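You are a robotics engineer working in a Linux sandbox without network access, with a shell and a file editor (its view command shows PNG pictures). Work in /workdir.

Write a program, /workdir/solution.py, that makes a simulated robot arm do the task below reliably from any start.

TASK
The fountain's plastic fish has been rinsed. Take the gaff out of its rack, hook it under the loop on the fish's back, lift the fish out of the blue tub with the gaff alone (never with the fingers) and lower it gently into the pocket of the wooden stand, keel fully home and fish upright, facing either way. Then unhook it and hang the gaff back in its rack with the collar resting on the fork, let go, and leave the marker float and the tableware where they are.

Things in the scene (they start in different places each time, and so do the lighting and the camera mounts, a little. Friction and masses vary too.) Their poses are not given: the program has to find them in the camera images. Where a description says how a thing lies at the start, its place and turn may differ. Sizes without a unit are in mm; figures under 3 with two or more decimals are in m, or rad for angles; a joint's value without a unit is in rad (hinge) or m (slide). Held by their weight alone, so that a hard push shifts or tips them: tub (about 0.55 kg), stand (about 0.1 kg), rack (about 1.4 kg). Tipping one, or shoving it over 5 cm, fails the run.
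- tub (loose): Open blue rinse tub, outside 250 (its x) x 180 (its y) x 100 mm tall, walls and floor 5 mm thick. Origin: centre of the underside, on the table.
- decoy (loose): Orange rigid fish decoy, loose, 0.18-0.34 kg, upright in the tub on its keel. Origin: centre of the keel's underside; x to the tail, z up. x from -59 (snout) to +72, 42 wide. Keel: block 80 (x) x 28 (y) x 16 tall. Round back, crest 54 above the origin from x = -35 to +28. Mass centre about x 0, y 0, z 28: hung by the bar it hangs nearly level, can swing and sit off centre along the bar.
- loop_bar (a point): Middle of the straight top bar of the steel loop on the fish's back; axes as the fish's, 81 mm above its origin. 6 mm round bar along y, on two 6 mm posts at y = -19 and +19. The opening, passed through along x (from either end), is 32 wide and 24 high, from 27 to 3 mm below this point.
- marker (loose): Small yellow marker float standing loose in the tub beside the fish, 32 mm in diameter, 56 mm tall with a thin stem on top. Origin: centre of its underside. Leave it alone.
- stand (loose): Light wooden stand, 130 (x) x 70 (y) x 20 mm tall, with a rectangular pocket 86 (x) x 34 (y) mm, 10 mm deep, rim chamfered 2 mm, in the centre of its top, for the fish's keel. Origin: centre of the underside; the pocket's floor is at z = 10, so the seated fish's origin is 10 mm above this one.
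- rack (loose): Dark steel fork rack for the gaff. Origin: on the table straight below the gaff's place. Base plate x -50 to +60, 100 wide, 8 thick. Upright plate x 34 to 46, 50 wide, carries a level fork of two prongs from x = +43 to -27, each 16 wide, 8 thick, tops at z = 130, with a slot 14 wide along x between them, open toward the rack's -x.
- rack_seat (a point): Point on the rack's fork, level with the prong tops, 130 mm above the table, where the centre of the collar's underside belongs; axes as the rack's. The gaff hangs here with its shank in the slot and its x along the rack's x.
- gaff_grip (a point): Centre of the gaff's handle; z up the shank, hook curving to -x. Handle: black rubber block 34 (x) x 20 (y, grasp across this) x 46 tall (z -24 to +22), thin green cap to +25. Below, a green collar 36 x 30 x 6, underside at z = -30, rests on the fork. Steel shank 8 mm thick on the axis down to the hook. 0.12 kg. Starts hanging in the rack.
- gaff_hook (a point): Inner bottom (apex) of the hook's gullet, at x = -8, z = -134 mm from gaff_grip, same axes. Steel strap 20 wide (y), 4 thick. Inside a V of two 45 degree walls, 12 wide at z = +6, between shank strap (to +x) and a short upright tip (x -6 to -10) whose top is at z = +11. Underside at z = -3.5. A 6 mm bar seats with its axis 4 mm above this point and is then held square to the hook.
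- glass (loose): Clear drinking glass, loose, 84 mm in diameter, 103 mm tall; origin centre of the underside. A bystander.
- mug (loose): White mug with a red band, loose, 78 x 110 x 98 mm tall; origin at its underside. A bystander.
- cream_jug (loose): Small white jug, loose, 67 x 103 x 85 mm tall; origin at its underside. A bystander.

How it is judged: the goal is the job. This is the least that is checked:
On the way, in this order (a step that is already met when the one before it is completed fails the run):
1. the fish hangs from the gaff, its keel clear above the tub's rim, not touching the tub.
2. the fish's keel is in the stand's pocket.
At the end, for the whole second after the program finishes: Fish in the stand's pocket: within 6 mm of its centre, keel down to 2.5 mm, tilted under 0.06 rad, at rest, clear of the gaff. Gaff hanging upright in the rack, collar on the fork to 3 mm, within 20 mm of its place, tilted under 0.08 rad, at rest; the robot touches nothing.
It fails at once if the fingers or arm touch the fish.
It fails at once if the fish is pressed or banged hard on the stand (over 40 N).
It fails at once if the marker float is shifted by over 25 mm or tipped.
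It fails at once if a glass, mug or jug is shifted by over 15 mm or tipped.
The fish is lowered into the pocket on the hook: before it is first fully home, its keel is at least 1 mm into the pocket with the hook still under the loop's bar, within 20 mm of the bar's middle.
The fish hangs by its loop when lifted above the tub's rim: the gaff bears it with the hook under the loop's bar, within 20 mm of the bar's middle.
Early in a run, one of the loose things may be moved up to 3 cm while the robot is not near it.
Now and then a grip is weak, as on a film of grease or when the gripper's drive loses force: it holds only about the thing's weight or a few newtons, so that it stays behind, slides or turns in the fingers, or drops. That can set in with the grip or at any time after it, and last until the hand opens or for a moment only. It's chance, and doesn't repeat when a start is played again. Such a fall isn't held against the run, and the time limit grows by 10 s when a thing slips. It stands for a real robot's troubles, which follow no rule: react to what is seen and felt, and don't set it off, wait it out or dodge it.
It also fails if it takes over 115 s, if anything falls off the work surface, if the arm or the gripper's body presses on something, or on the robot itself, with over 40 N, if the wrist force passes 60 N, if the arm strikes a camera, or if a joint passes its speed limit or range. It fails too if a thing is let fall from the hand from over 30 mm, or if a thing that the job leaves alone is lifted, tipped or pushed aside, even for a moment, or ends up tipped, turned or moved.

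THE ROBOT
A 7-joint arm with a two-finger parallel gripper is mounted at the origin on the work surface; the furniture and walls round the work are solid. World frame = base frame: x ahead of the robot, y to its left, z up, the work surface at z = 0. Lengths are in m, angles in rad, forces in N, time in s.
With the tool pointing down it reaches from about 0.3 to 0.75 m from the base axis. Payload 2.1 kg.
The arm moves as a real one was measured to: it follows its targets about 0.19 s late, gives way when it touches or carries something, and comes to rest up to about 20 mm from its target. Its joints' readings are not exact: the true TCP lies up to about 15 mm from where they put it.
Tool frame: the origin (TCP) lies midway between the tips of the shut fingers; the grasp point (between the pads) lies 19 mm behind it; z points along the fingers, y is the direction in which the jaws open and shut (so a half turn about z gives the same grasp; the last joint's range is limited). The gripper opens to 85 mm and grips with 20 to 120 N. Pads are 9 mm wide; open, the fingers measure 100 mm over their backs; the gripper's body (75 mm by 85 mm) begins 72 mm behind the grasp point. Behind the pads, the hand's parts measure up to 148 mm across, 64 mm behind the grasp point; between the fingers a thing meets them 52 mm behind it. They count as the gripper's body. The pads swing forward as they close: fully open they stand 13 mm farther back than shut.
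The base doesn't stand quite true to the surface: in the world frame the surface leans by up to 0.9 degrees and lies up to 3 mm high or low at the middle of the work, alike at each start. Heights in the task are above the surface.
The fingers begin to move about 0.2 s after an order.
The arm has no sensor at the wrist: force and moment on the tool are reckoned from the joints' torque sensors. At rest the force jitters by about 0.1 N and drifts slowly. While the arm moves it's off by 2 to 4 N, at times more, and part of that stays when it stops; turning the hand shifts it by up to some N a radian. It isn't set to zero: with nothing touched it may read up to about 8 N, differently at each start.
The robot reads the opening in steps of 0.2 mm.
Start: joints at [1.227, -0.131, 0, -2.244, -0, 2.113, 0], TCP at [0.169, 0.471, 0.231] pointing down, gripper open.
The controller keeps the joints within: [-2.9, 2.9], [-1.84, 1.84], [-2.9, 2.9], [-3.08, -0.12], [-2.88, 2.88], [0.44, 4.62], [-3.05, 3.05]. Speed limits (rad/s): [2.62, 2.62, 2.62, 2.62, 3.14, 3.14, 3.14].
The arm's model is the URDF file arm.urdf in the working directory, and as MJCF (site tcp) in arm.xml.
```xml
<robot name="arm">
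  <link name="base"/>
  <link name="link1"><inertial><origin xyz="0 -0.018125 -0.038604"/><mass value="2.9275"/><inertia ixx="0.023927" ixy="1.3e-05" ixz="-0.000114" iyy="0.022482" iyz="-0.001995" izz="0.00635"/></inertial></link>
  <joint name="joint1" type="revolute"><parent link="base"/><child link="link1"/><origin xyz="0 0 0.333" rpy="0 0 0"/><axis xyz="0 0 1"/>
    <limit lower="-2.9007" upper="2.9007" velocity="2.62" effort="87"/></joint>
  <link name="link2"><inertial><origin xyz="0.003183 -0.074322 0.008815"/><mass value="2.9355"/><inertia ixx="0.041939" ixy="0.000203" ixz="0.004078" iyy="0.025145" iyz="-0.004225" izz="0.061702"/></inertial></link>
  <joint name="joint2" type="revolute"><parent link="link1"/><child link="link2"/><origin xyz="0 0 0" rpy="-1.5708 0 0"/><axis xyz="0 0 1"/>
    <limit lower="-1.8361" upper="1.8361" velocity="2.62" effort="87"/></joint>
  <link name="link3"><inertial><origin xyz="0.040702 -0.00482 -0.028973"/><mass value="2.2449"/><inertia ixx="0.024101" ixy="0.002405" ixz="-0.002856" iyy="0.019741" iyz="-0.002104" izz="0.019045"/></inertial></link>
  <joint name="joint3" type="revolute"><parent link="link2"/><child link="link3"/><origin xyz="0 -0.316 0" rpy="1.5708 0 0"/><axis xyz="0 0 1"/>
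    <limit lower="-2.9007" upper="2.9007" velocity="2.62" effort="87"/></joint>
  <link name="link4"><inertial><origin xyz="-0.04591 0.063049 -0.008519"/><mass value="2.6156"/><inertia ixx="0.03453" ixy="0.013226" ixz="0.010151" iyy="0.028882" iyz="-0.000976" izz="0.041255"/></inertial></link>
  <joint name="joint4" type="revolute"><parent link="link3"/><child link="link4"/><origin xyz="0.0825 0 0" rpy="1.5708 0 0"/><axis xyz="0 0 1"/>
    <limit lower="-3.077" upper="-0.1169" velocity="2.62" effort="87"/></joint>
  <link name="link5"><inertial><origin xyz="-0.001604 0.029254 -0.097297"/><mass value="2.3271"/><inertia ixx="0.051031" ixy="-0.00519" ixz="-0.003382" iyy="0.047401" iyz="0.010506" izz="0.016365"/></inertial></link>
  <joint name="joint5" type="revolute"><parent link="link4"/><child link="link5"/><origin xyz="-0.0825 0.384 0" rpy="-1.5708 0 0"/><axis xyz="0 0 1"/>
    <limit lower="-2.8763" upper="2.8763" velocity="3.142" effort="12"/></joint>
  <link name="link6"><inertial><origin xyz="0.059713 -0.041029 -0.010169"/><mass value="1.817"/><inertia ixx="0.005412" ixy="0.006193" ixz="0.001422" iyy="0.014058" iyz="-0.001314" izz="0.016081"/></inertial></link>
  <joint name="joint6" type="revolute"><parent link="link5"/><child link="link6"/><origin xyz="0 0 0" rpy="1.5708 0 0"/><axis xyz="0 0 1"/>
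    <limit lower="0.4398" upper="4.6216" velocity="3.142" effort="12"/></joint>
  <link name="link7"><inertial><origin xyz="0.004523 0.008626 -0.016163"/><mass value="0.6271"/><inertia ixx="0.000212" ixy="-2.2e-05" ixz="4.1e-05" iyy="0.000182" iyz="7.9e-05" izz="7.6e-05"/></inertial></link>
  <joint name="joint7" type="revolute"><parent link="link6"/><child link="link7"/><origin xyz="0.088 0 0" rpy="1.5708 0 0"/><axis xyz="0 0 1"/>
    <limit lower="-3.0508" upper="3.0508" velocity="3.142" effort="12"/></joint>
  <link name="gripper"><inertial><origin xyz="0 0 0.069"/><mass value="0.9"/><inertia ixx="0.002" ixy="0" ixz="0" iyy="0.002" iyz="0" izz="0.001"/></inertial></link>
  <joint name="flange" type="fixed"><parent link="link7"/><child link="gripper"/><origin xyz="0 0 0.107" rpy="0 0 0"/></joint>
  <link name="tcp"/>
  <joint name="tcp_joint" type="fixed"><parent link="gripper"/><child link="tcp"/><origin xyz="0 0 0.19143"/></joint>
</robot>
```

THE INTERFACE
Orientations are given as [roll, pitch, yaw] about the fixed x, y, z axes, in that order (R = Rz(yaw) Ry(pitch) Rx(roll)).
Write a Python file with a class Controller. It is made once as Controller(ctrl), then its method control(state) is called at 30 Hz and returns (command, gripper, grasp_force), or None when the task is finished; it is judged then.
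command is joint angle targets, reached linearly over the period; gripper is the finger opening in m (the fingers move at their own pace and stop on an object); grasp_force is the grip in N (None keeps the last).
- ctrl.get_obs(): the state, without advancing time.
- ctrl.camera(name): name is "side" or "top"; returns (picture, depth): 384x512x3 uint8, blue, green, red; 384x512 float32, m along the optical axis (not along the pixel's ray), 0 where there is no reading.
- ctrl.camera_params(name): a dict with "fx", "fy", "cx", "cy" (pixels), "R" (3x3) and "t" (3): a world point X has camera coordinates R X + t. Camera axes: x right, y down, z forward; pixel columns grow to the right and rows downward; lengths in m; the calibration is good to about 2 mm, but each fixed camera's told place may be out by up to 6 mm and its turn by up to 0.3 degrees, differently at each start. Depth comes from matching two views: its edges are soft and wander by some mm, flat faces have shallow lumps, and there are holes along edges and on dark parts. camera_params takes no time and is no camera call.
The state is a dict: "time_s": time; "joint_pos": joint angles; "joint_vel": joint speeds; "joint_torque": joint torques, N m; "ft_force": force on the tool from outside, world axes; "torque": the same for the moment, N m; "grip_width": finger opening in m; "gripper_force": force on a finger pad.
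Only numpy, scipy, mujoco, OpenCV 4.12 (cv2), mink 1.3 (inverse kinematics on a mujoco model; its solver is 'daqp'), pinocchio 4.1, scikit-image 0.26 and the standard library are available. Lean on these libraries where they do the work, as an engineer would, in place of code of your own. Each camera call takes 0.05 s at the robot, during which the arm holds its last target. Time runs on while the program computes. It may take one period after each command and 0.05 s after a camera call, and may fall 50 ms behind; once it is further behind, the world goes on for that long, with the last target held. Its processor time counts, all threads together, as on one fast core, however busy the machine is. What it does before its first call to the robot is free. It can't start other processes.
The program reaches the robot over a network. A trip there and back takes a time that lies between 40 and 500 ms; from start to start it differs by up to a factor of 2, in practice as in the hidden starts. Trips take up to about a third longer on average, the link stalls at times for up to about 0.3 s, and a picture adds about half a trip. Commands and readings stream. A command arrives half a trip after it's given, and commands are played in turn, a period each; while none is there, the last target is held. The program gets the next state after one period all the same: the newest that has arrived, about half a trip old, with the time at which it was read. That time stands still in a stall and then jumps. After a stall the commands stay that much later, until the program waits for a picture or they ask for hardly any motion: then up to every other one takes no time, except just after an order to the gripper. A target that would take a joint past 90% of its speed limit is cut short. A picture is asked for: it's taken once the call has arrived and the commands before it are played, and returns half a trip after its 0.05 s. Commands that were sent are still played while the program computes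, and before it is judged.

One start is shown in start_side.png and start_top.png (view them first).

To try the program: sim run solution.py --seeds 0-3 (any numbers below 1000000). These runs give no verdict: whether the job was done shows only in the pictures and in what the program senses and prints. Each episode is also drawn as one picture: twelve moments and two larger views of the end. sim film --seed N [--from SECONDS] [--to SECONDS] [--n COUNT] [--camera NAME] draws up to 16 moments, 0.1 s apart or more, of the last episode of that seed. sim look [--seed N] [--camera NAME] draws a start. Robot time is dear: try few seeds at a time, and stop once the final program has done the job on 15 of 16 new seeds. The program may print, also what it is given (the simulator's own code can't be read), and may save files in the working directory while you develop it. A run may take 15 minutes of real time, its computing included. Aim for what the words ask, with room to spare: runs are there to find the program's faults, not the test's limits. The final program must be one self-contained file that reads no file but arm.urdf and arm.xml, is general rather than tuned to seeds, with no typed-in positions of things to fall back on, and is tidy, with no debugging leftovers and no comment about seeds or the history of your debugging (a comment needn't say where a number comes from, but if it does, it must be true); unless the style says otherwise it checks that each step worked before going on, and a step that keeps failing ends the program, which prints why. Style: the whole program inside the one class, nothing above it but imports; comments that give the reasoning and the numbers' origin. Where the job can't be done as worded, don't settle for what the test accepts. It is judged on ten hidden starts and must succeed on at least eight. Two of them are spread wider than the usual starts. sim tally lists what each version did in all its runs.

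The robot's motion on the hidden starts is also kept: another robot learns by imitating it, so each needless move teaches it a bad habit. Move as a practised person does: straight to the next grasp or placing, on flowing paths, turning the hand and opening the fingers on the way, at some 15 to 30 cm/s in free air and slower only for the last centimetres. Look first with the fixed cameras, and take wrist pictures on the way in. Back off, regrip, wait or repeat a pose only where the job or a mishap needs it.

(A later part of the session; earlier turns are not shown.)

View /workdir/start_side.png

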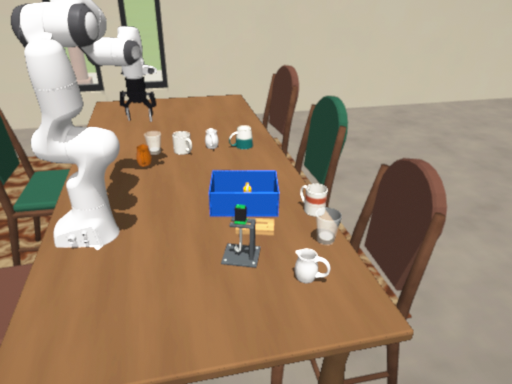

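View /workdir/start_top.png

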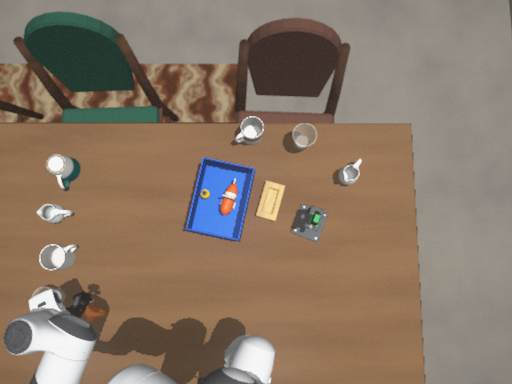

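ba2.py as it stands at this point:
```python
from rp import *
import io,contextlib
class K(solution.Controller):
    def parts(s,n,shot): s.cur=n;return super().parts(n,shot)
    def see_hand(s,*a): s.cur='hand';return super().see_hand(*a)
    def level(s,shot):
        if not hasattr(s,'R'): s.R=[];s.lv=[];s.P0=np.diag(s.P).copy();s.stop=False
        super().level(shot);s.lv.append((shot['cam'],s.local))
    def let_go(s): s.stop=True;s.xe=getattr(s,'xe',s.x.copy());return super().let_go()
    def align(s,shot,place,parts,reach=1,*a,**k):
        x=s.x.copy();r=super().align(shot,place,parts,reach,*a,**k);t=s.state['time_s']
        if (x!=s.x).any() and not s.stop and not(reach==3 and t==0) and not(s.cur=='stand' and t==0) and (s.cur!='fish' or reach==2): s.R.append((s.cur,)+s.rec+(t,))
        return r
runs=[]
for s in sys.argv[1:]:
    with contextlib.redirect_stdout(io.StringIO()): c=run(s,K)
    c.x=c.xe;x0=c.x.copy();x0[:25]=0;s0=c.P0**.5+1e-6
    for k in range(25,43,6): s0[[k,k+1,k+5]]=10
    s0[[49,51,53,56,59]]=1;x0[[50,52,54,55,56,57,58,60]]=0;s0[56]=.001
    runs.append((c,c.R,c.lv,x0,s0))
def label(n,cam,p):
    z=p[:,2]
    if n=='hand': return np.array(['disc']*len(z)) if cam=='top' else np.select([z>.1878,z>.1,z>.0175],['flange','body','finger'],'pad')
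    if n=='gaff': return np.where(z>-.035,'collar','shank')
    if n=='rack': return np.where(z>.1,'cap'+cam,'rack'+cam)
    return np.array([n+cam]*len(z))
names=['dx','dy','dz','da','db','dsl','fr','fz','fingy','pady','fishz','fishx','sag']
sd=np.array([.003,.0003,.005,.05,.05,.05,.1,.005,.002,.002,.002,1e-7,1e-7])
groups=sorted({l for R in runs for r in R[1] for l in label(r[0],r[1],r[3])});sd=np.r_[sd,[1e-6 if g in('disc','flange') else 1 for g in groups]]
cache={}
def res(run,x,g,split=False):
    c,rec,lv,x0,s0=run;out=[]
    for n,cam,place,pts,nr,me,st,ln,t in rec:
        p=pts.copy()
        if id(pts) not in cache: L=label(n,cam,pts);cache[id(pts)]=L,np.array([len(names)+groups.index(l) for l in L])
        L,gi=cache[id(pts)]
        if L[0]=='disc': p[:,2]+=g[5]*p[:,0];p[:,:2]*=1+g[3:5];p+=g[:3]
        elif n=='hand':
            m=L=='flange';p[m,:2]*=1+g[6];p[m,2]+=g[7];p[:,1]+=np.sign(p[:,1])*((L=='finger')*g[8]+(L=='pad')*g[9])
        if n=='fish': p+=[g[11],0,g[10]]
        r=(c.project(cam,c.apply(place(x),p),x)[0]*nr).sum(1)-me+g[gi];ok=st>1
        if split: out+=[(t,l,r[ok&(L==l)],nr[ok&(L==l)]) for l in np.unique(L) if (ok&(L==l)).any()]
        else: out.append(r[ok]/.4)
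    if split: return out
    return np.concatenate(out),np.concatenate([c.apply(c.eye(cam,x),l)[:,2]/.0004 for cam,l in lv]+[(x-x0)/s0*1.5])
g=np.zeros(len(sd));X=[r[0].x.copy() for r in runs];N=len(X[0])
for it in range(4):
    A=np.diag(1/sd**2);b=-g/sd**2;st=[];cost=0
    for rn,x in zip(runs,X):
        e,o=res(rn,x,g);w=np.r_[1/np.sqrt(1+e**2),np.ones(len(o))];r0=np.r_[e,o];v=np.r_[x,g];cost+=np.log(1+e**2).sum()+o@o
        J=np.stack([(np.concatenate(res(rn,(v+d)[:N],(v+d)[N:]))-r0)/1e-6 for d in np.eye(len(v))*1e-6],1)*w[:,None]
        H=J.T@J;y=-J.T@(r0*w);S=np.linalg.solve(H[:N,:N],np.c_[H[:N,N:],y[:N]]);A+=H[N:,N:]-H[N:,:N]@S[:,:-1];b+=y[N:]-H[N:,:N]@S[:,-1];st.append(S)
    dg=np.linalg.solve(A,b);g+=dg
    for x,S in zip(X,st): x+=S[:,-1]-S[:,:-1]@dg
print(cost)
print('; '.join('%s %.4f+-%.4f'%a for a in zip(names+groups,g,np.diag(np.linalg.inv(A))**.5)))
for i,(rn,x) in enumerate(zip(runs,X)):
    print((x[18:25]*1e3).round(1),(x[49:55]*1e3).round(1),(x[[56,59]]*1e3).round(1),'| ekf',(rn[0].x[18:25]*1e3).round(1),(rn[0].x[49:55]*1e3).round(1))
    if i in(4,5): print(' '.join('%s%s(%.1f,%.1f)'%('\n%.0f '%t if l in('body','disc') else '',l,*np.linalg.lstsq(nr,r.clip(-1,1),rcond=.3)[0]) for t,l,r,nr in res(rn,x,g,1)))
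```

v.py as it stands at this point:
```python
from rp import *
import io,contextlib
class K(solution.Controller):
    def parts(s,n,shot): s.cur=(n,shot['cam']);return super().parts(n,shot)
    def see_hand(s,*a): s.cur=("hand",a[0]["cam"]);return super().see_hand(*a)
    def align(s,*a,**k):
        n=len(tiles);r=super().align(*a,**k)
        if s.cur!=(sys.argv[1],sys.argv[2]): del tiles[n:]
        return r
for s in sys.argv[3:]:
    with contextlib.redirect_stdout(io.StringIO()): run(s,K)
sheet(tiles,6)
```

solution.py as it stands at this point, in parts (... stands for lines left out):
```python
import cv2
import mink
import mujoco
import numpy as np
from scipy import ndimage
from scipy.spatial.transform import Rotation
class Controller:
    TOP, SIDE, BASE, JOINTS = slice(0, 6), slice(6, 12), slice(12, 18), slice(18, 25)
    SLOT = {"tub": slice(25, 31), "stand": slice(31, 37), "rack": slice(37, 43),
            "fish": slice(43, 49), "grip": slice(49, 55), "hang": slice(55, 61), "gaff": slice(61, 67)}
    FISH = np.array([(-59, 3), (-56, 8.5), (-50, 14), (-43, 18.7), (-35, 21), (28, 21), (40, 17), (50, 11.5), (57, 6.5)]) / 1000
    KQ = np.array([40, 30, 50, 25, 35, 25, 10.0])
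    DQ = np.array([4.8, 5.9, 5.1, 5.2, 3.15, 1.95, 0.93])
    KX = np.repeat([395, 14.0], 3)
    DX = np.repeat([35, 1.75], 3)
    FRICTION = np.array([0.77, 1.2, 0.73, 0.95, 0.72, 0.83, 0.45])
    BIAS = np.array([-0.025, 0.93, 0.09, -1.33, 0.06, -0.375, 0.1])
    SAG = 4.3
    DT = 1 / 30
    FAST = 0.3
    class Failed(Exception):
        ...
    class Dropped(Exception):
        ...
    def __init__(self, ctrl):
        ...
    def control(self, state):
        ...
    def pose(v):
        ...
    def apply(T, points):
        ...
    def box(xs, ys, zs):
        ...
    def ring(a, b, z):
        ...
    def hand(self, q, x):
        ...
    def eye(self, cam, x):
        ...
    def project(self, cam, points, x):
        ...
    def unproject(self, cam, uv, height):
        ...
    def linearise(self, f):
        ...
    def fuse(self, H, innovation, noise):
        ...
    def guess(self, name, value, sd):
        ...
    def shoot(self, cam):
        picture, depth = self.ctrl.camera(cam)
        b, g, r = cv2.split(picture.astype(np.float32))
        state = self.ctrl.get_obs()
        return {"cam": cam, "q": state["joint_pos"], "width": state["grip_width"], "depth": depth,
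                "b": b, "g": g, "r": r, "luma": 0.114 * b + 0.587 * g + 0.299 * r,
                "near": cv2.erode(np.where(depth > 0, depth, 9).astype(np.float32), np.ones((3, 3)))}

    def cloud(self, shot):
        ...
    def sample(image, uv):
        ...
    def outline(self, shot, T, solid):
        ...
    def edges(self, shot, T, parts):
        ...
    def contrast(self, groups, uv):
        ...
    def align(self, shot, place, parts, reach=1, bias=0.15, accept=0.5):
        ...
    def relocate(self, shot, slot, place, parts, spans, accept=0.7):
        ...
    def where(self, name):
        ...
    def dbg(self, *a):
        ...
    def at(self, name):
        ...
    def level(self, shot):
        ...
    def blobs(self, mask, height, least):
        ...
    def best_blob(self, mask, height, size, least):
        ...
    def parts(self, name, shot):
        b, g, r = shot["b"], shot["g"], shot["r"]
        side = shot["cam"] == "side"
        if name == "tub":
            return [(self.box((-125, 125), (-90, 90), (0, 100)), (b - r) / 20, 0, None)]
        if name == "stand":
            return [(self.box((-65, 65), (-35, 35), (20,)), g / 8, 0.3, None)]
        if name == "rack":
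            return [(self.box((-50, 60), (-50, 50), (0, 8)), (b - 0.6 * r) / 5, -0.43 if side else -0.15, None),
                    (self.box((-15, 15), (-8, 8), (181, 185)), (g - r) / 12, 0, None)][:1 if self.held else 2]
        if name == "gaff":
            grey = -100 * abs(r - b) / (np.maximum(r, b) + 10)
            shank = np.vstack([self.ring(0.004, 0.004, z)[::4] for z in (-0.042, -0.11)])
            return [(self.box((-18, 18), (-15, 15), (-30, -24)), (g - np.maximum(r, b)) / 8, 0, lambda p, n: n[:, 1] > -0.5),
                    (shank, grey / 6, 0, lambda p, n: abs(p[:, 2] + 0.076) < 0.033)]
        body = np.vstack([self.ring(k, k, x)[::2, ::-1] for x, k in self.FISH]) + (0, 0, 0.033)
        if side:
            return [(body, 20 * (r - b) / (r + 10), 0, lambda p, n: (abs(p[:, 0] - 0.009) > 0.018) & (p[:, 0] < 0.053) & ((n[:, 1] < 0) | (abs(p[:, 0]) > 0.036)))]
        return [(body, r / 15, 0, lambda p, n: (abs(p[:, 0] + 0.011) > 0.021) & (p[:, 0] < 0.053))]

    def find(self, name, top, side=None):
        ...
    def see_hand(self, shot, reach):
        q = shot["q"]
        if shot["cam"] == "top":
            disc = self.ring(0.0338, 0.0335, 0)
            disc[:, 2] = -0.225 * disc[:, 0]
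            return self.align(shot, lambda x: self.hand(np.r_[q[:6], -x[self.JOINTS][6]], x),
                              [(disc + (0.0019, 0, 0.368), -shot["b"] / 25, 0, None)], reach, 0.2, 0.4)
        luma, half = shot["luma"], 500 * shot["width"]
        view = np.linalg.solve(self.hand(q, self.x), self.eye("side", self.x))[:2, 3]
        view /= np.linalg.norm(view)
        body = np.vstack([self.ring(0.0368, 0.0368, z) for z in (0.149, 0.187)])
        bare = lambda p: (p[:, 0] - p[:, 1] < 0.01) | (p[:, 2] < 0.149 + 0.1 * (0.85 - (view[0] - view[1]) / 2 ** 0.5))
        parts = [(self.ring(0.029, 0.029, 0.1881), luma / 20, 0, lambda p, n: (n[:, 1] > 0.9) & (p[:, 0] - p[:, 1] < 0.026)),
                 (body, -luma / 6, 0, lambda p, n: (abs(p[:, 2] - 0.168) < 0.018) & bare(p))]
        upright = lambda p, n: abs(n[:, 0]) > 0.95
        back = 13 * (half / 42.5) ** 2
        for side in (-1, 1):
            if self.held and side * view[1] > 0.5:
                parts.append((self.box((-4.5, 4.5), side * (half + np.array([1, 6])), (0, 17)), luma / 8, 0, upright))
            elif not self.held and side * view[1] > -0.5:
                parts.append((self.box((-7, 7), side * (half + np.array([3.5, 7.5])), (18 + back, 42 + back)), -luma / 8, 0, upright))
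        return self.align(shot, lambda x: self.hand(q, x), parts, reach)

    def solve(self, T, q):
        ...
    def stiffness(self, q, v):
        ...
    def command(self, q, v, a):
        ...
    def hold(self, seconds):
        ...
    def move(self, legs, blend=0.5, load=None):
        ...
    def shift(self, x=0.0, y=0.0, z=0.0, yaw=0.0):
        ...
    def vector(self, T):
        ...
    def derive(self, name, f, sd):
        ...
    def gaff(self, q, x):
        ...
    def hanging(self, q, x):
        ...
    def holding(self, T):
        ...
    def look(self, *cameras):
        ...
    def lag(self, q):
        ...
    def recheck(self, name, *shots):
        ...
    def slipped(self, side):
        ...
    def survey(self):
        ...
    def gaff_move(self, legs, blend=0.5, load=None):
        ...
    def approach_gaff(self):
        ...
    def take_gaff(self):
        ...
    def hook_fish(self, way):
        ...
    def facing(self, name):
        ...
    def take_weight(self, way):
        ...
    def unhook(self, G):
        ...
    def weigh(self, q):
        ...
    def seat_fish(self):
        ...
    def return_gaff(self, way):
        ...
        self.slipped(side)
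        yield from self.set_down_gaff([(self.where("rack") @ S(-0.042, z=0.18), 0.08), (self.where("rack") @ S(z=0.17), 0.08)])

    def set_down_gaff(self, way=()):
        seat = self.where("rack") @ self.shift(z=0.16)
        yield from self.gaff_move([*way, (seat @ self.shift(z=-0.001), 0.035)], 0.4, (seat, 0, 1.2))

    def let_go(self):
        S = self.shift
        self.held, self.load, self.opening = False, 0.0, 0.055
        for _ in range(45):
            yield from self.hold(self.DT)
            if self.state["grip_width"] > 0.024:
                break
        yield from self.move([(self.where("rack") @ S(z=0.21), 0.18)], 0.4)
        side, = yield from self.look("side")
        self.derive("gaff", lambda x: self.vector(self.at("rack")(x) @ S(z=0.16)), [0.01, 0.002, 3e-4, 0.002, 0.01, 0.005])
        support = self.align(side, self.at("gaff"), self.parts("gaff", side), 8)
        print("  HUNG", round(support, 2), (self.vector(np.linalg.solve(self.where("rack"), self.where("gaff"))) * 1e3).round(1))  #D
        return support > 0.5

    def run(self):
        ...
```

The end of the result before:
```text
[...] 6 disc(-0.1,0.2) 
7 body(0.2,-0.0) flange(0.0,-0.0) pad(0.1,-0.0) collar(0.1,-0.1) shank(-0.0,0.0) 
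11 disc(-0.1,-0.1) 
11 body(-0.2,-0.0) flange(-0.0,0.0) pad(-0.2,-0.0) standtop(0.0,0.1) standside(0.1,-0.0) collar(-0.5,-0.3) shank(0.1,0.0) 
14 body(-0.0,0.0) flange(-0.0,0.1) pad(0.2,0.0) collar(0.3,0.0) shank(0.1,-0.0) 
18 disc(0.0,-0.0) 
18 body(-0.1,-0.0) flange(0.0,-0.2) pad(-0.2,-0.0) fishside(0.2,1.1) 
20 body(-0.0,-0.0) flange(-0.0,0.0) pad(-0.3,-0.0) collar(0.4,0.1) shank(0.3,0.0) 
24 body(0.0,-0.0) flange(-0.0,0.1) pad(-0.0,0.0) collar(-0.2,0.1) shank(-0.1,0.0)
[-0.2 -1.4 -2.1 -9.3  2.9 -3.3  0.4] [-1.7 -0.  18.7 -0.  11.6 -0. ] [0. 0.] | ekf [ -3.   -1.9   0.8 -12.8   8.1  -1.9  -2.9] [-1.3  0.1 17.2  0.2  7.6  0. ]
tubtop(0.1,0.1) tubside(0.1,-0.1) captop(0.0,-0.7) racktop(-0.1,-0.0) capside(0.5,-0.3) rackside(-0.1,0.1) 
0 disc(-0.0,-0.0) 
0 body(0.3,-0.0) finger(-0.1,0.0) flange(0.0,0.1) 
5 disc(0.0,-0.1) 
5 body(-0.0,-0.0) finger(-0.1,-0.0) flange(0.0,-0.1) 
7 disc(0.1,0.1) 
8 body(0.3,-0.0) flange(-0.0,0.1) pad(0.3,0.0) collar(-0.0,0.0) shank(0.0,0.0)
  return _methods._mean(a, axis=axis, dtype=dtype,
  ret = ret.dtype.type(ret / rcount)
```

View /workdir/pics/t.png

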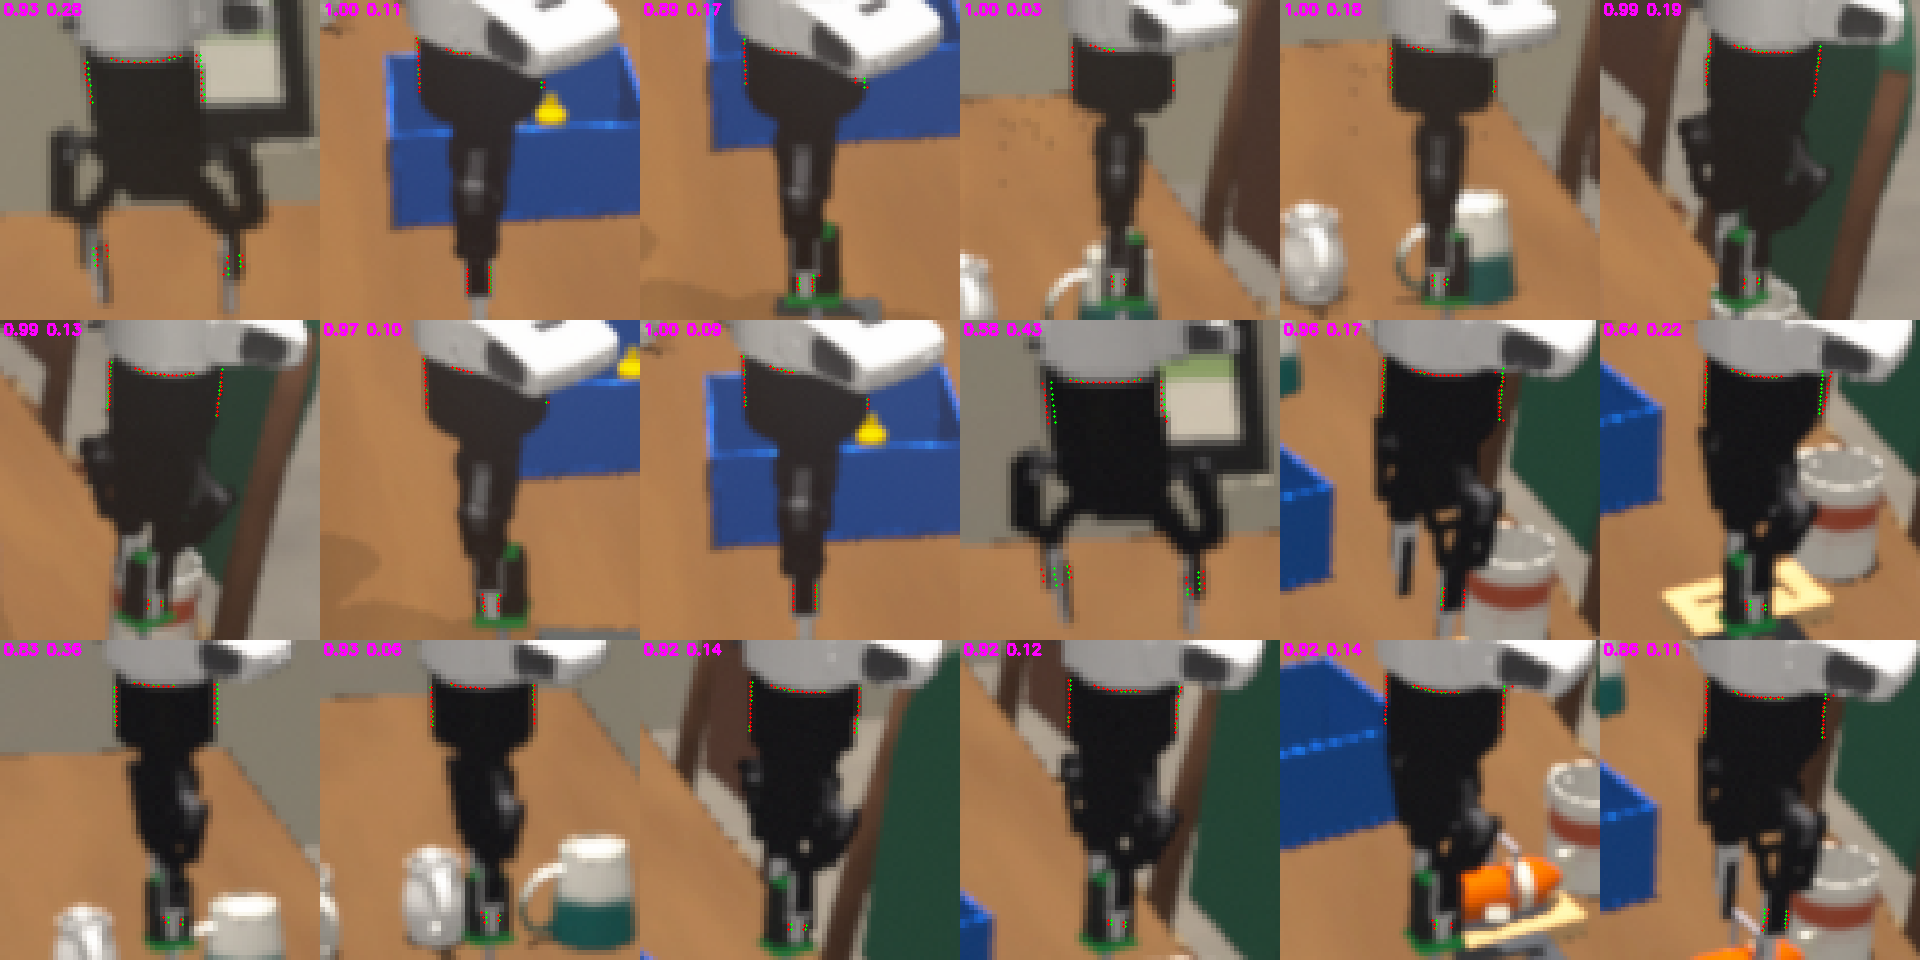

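```bash
cd /workdir; python - <<'E'
s=open('solution.py').read()
a=s.index('        for side in (-1, 1):');b=s.index('        return self.align(shot, lambda x: self.hand(q, x), parts')
s=s[:a]+'''        near = np.sign(view[1])
        if abs(view[1]) < 0.6:
            parts += [(self.box((-6, 6), (s * half, s * (half + 7.5)), (6 + back, 40 + back)), shot["grey"] / 6, 0, upright) for s in (-1, 1)]
        elif self.held:
            parts.append((self.box((-4.5, 4.5), (near * half, near * (half + 4)), (0, 17)), luma / 8, 0.15, upright))
        else:
            parts.append((self.box((-7, 7), (near * (half + 4), near * (half + 7.5)), (18 + back, 42 + back)), -luma / 8, 0, upright))
'''+s[b:]
s=s.replace('''            grey = -100 * abs(r - b) / (np.maximum(r, b) + 10)
''','').replace('shank, grey / 6','shank, shot["grey"] / 6').replace('0.299 * r,','0.299 * r,\n                "grey": -100 * abs(r - b) / (np.maximum(r, b) + 10),')
s=s.replace('g / 8, 0.3','g / 8, 0.27 if side else 0.15').replace('(g - r) / 12, 0,','(g - r) / 12, -0.4 if side else 0,').replace('-0.225 * disc','-0.21 * disc').replace('0.0338, 0.0335','0.0338, 0.0333')
open('solution.py','w').write(s)
s=open('ba2.py').read()
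a=s.index("    def let_go");b=s.index("    c.x=c.xe;")
s=s[:a]+'''    def align(s,shot,place,parts,reach=1,*a,**k):
        x=s.x.copy();r=super().align(shot,place,parts,reach,*a,**k);t=s.t
        if (x!=s.x).any() and not(reach==3 and t<2) and not(s.cur=='stand' and t<2) and (s.cur!='fish' or reach==2): s.R.append((s.cur,)+s.rec+(t,))
        return r
    def dbg(s,*a):
        if (s.cur=='fish' and s.t>2) or (s.cur=='hand' and s.t<2 and a[0]['cam']=='side'): tiles.append(tile(*a))
def script(seed):
    d,sh=shots(seed)
    class F:
        def camera_params(s,n): return d[n+'_p']
        def camera(s,n): s.e=sh.pop(0);assert s.e[0]==n;c.t=s.e[2]['time_s'];return s.e[1]
        def get_obs(s): return s.e[2]
    c=K(F());c.survey();S=c.shift;c.hist=[]
    def look(*cams):
        c.P[c.JOINTS,c.JOINTS]+=.0004**2*np.eye(7);o=[]
        for n in cams: o.append(c.shoot(n));c.see_hand(o[-1],4)
        return o
    top,side=look('top','side');c.hist.append((side['q'],c.x.copy()));top,=look('top')
    c.derive("grip", lambda x: c.vector(np.linalg.solve(c.hand(top['q'], x), c.at("rack")(x)@S(z=.16))) * [1, 0, 1, 0, 1, 0], [5e-4, 2e-4, 7e-4, 0.002, 0.005, 0.002]);c.held=True
    c.slipped(*look('side'));top,side=look('top','side');c.recheck('stand',top,side);c.slipped(side);c.hist.append((side['q'],c.x.copy()));side,=look('side');c.slipped(side)
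    c.derive("hang", lambda x: c.vector(np.linalg.solve(c.gaff(side['q'], x), c.at("fish")(x) @ S(z=0.081))) * [0, 1, 0, 0, 0, 0], [3e-4, 1e-3, 3e-4, 0.003, 0.04, 0.005])
    top,s2=look('top','side');c.slipped(s2);c.align(s2,lambda x:c.hanging(s2['q'],x),c.parts('fish',s2),2,.2);c.hist.append((s2['q'],c.x.copy()))
    s3,=look('side');c.slipped(s3);c.guess('gaff',0,[.002,.001,0,0,0,.02]);c.align(s3,lambda x:c.at('stand')(x)@S(z=.01)@c.at('gaff')(x),c.parts('fish',s3),2,.2)
    c.slipped(*look('side'));c.held=False;look('side');c.xe=c.x;return c
runs=[]
for s in sys.argv[1:]:
    with contextlib.redirect_stdout(io.StringIO()): c=script(s)
'''+s[b:]
s=s.replace("s0[56]=.001","s0[56]=.002;x0[61:]=0;s0[[61,62,66]]=[.003,.003,.03]").replace(".002,.002,.002,1e-7,1e-7",".002,.002,.002,.002,1e-7")
s=s.replace("(x[[56,59]]*1e3).round(1)","(x[[56,59,61,62]]*1e3).round(1)").replace("    if i in(4,5):","""    c=rn[0];print('   ekf-batch',[((np.linalg.solve(c.at(n)(xx),f(q,xx))-np.linalg.solve(c.at(n)(x),f(q,x)))@[0,0,z,1]*1e3)[:3].round(1) for (q,xx),n,f,z in zip(c.hist,('rack','tub','stand'),(c.hand,c.gaff,c.gaff),(0,-.134,-.134))])
    if i in(4,):""")+"sheet(tiles,6)\n"
open('ba2.py','w').write(s)
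E
OMP_NUM_THREADS=1 python ba2.py 0 1 2 3 4 5
```

View /workdir/pics/t.png

```text
2558.7955406366355
dx 0.0001+-0.0004; dy 0.0000+-0.0002; dz -0.0012+-0.0008; da 0.0094+-0.0036; db 0.0002+-0.0012; dsl -0.0724+-0.0101; fr -0.0046+-0.0189; fz 0.0011+-0.0007; fingy 0.0024+-0.0002; pady 0.0003+-0.0003; fishz 0.0010+-0.0004; fishx -0.0023+-0.0003; sag 0.0000+-0.0000; body 0.0201+-0.0154; capside -0.0322+-0.0397; captop 0.0647+-0.0439; collar -0.2048+-0.0324; disc -0.0000+-0.0000; finger -0.1259+-0.0264; fishside -0.2075+-0.0250; flange -0.0000+-0.0000; pad 0.0762+-0.0305; rackside 0.0142+-0.0224; racktop 0.0020+-0.0252; shank 0.0260+-0.0132; standside 0.0403+-0.0208; standtop -0.0103+-0.0189; tubside 0.0334+-0.0211; tubtop 0.0387+-0.0274
[ 0.3  6.1 -0.8 -6.1 10.4 -8.5 -3.8] [ 1.2  0.  18.6  0.  -5.7  0. ] [ -0.2 -34.4   0.5   1. ] | ekf [ 0.8  4.9 -0.9 -7.4  8.2 -8.  -5.6] [ 1.3  0.  17.9  0.1 -1.5  0.1]
   ekf-batch [array([ 0.4, -1.8,  1.8]), array([ 0.6, -1.2, -0.4]), array([-1.3, -1.6,  0.2])]
[-5.   9.4  5.7 -4.8 10.4 -9.4 -2.3] [-0.   0.  17.6 -0.  -6.9  0. ] [ -2.9 -18.7   2.   -1. ] | ekf [-3.9  6.9  4.6 -5.3  8.9 -8.7 -4.9] [ 0.   0.  16.9 -0.  -2.1  0.2]
   ekf-batch [array([ 0.1, -2.2,  1.3]), array([ 0.7, -0.9, -0. ]), array([-1. , -0.8, -0.3])]
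[  0.1  -0.6   1.9  -6.1  10.4 -11.7  -3.4] [-0.1  0.  19.5  0.  -3.5  0. ] [ -0.1 -18.7   0.8   0.1] | ekf [  1.6  -2.2   1.   -8.3  10.1 -10.5  -6. ] [-0.   0.1 18.5  0.  -1.6  0.2]
   ekf-batch [array([ 0.8, -2.6,  1.4]), array([-0.1, -0.1, -0.2]), array([-0.3, -0.4, -0.2])]
[-0.9  4.   2.3 -6.3  4.9 -9.  -3.8] [ 1.2  0.  17.8  0.  10.4  0. ] [ -1.  -35.3  -0.2  -0.3] | ekf [ 0.1  2.2  1.4 -8.3  9.1 -6.3 -8. ] [ 0.4  0.  16.9  0.2  7.   0.2]
   ekf-batch [array([2.3, 0.5, 1.1]), array([ 0.8,  2.1, -0.1]), array([ 0.7,  1.4, -0.3])]
[-0.9  5.   0.4 -8.9 11.7 -5.6 -1.1] [ 5.1  0.  19.3  0.  -7.3  0. ] [  1.1 -23.    4.7  -0.7] | ekf [  0.1   2.9  -0.6 -12.    8.9  -5.5  -1.5] [  4.9   0.   18.8   0.1 -10.6   0. ]
   ekf-batch [array([ 0.3, -0.9,  1.7]), array([ 0.4, -1.8,  0.4]), array([-1.2, -0.9,  0.5])]
tubtop(0.1,0.1) tubside(0.1,-0.2) captop(0.0,0.2) racktop(-0.1,-0.2) capside(-0.5,-0.2) rackside(-0.1,0.2) 
1 disc(0.1,-0.0) 
1 body(-0.1,0.0) finger(0.1,-0.0) flange(0.0,0.1) 
5 disc(0.1,0.0) 
5 body(0.1,-0.0) finger(-0.1,0.0) flange(-0.0,0.2) 
7 disc(-0.1,0.2) 
8 body(0.2,-0.0) flange(0.0,-0.0) pad(0.1,-0.0) collar(0.1,-0.0) shank(0.0,-0.0) 
11 disc(-0.1,-0.1) 
11 body(-0.2,-0.0) flange(-0.0,0.0) pad(-0.2,-0.0) standtop(0.0,0.0) standside(0.1,-0.0) collar(-0.5,-0.3) shank(0.1,0.0) 
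14 body(-0.1,-0.0) flange(-0.0,0.1) pad(0.1,0.0) collar(0.1,0.0) shank(0.0,-0.0) 
18 disc(-0.0,0.0) 
18 body(-0.0,-0.0) flange(0.0,-0.2) pad(-0.0,-0.0) fishside(0.0,0.0) 
21 body(0.0,0.0) flange(-0.0,0.1) pad(-0.1,-0.0) fishside(-0.3,0.1) 
24 body(-0.0,0.0) flange(-0.0,0.0) pad(-0.0,0.0) collar(-0.1,0.2) shank(-0.1,0.0) 
28 body(0.0,-0.0) finger(0.0,-0.0) flange(0.0,-0.1)
[ -1.1   1.9   0.5 -10.5  12.5  -4.7  -1.9] [-1.   0.  18.8  0.   0.1 -0. ] [ 3.6 14.4  1.1  2.1] | ekf [ -1.   -0.5   0.7 -13.   13.5  -4.7  -9. ] [-1.   0.  17.8  0.2  3.9  0.2]
   ekf-batch [array([ 0.8, -2.1,  1.2]), array([ 0. ,  0.7, -0.7]), array([ 0.4,  0.9, -0.8])]
```

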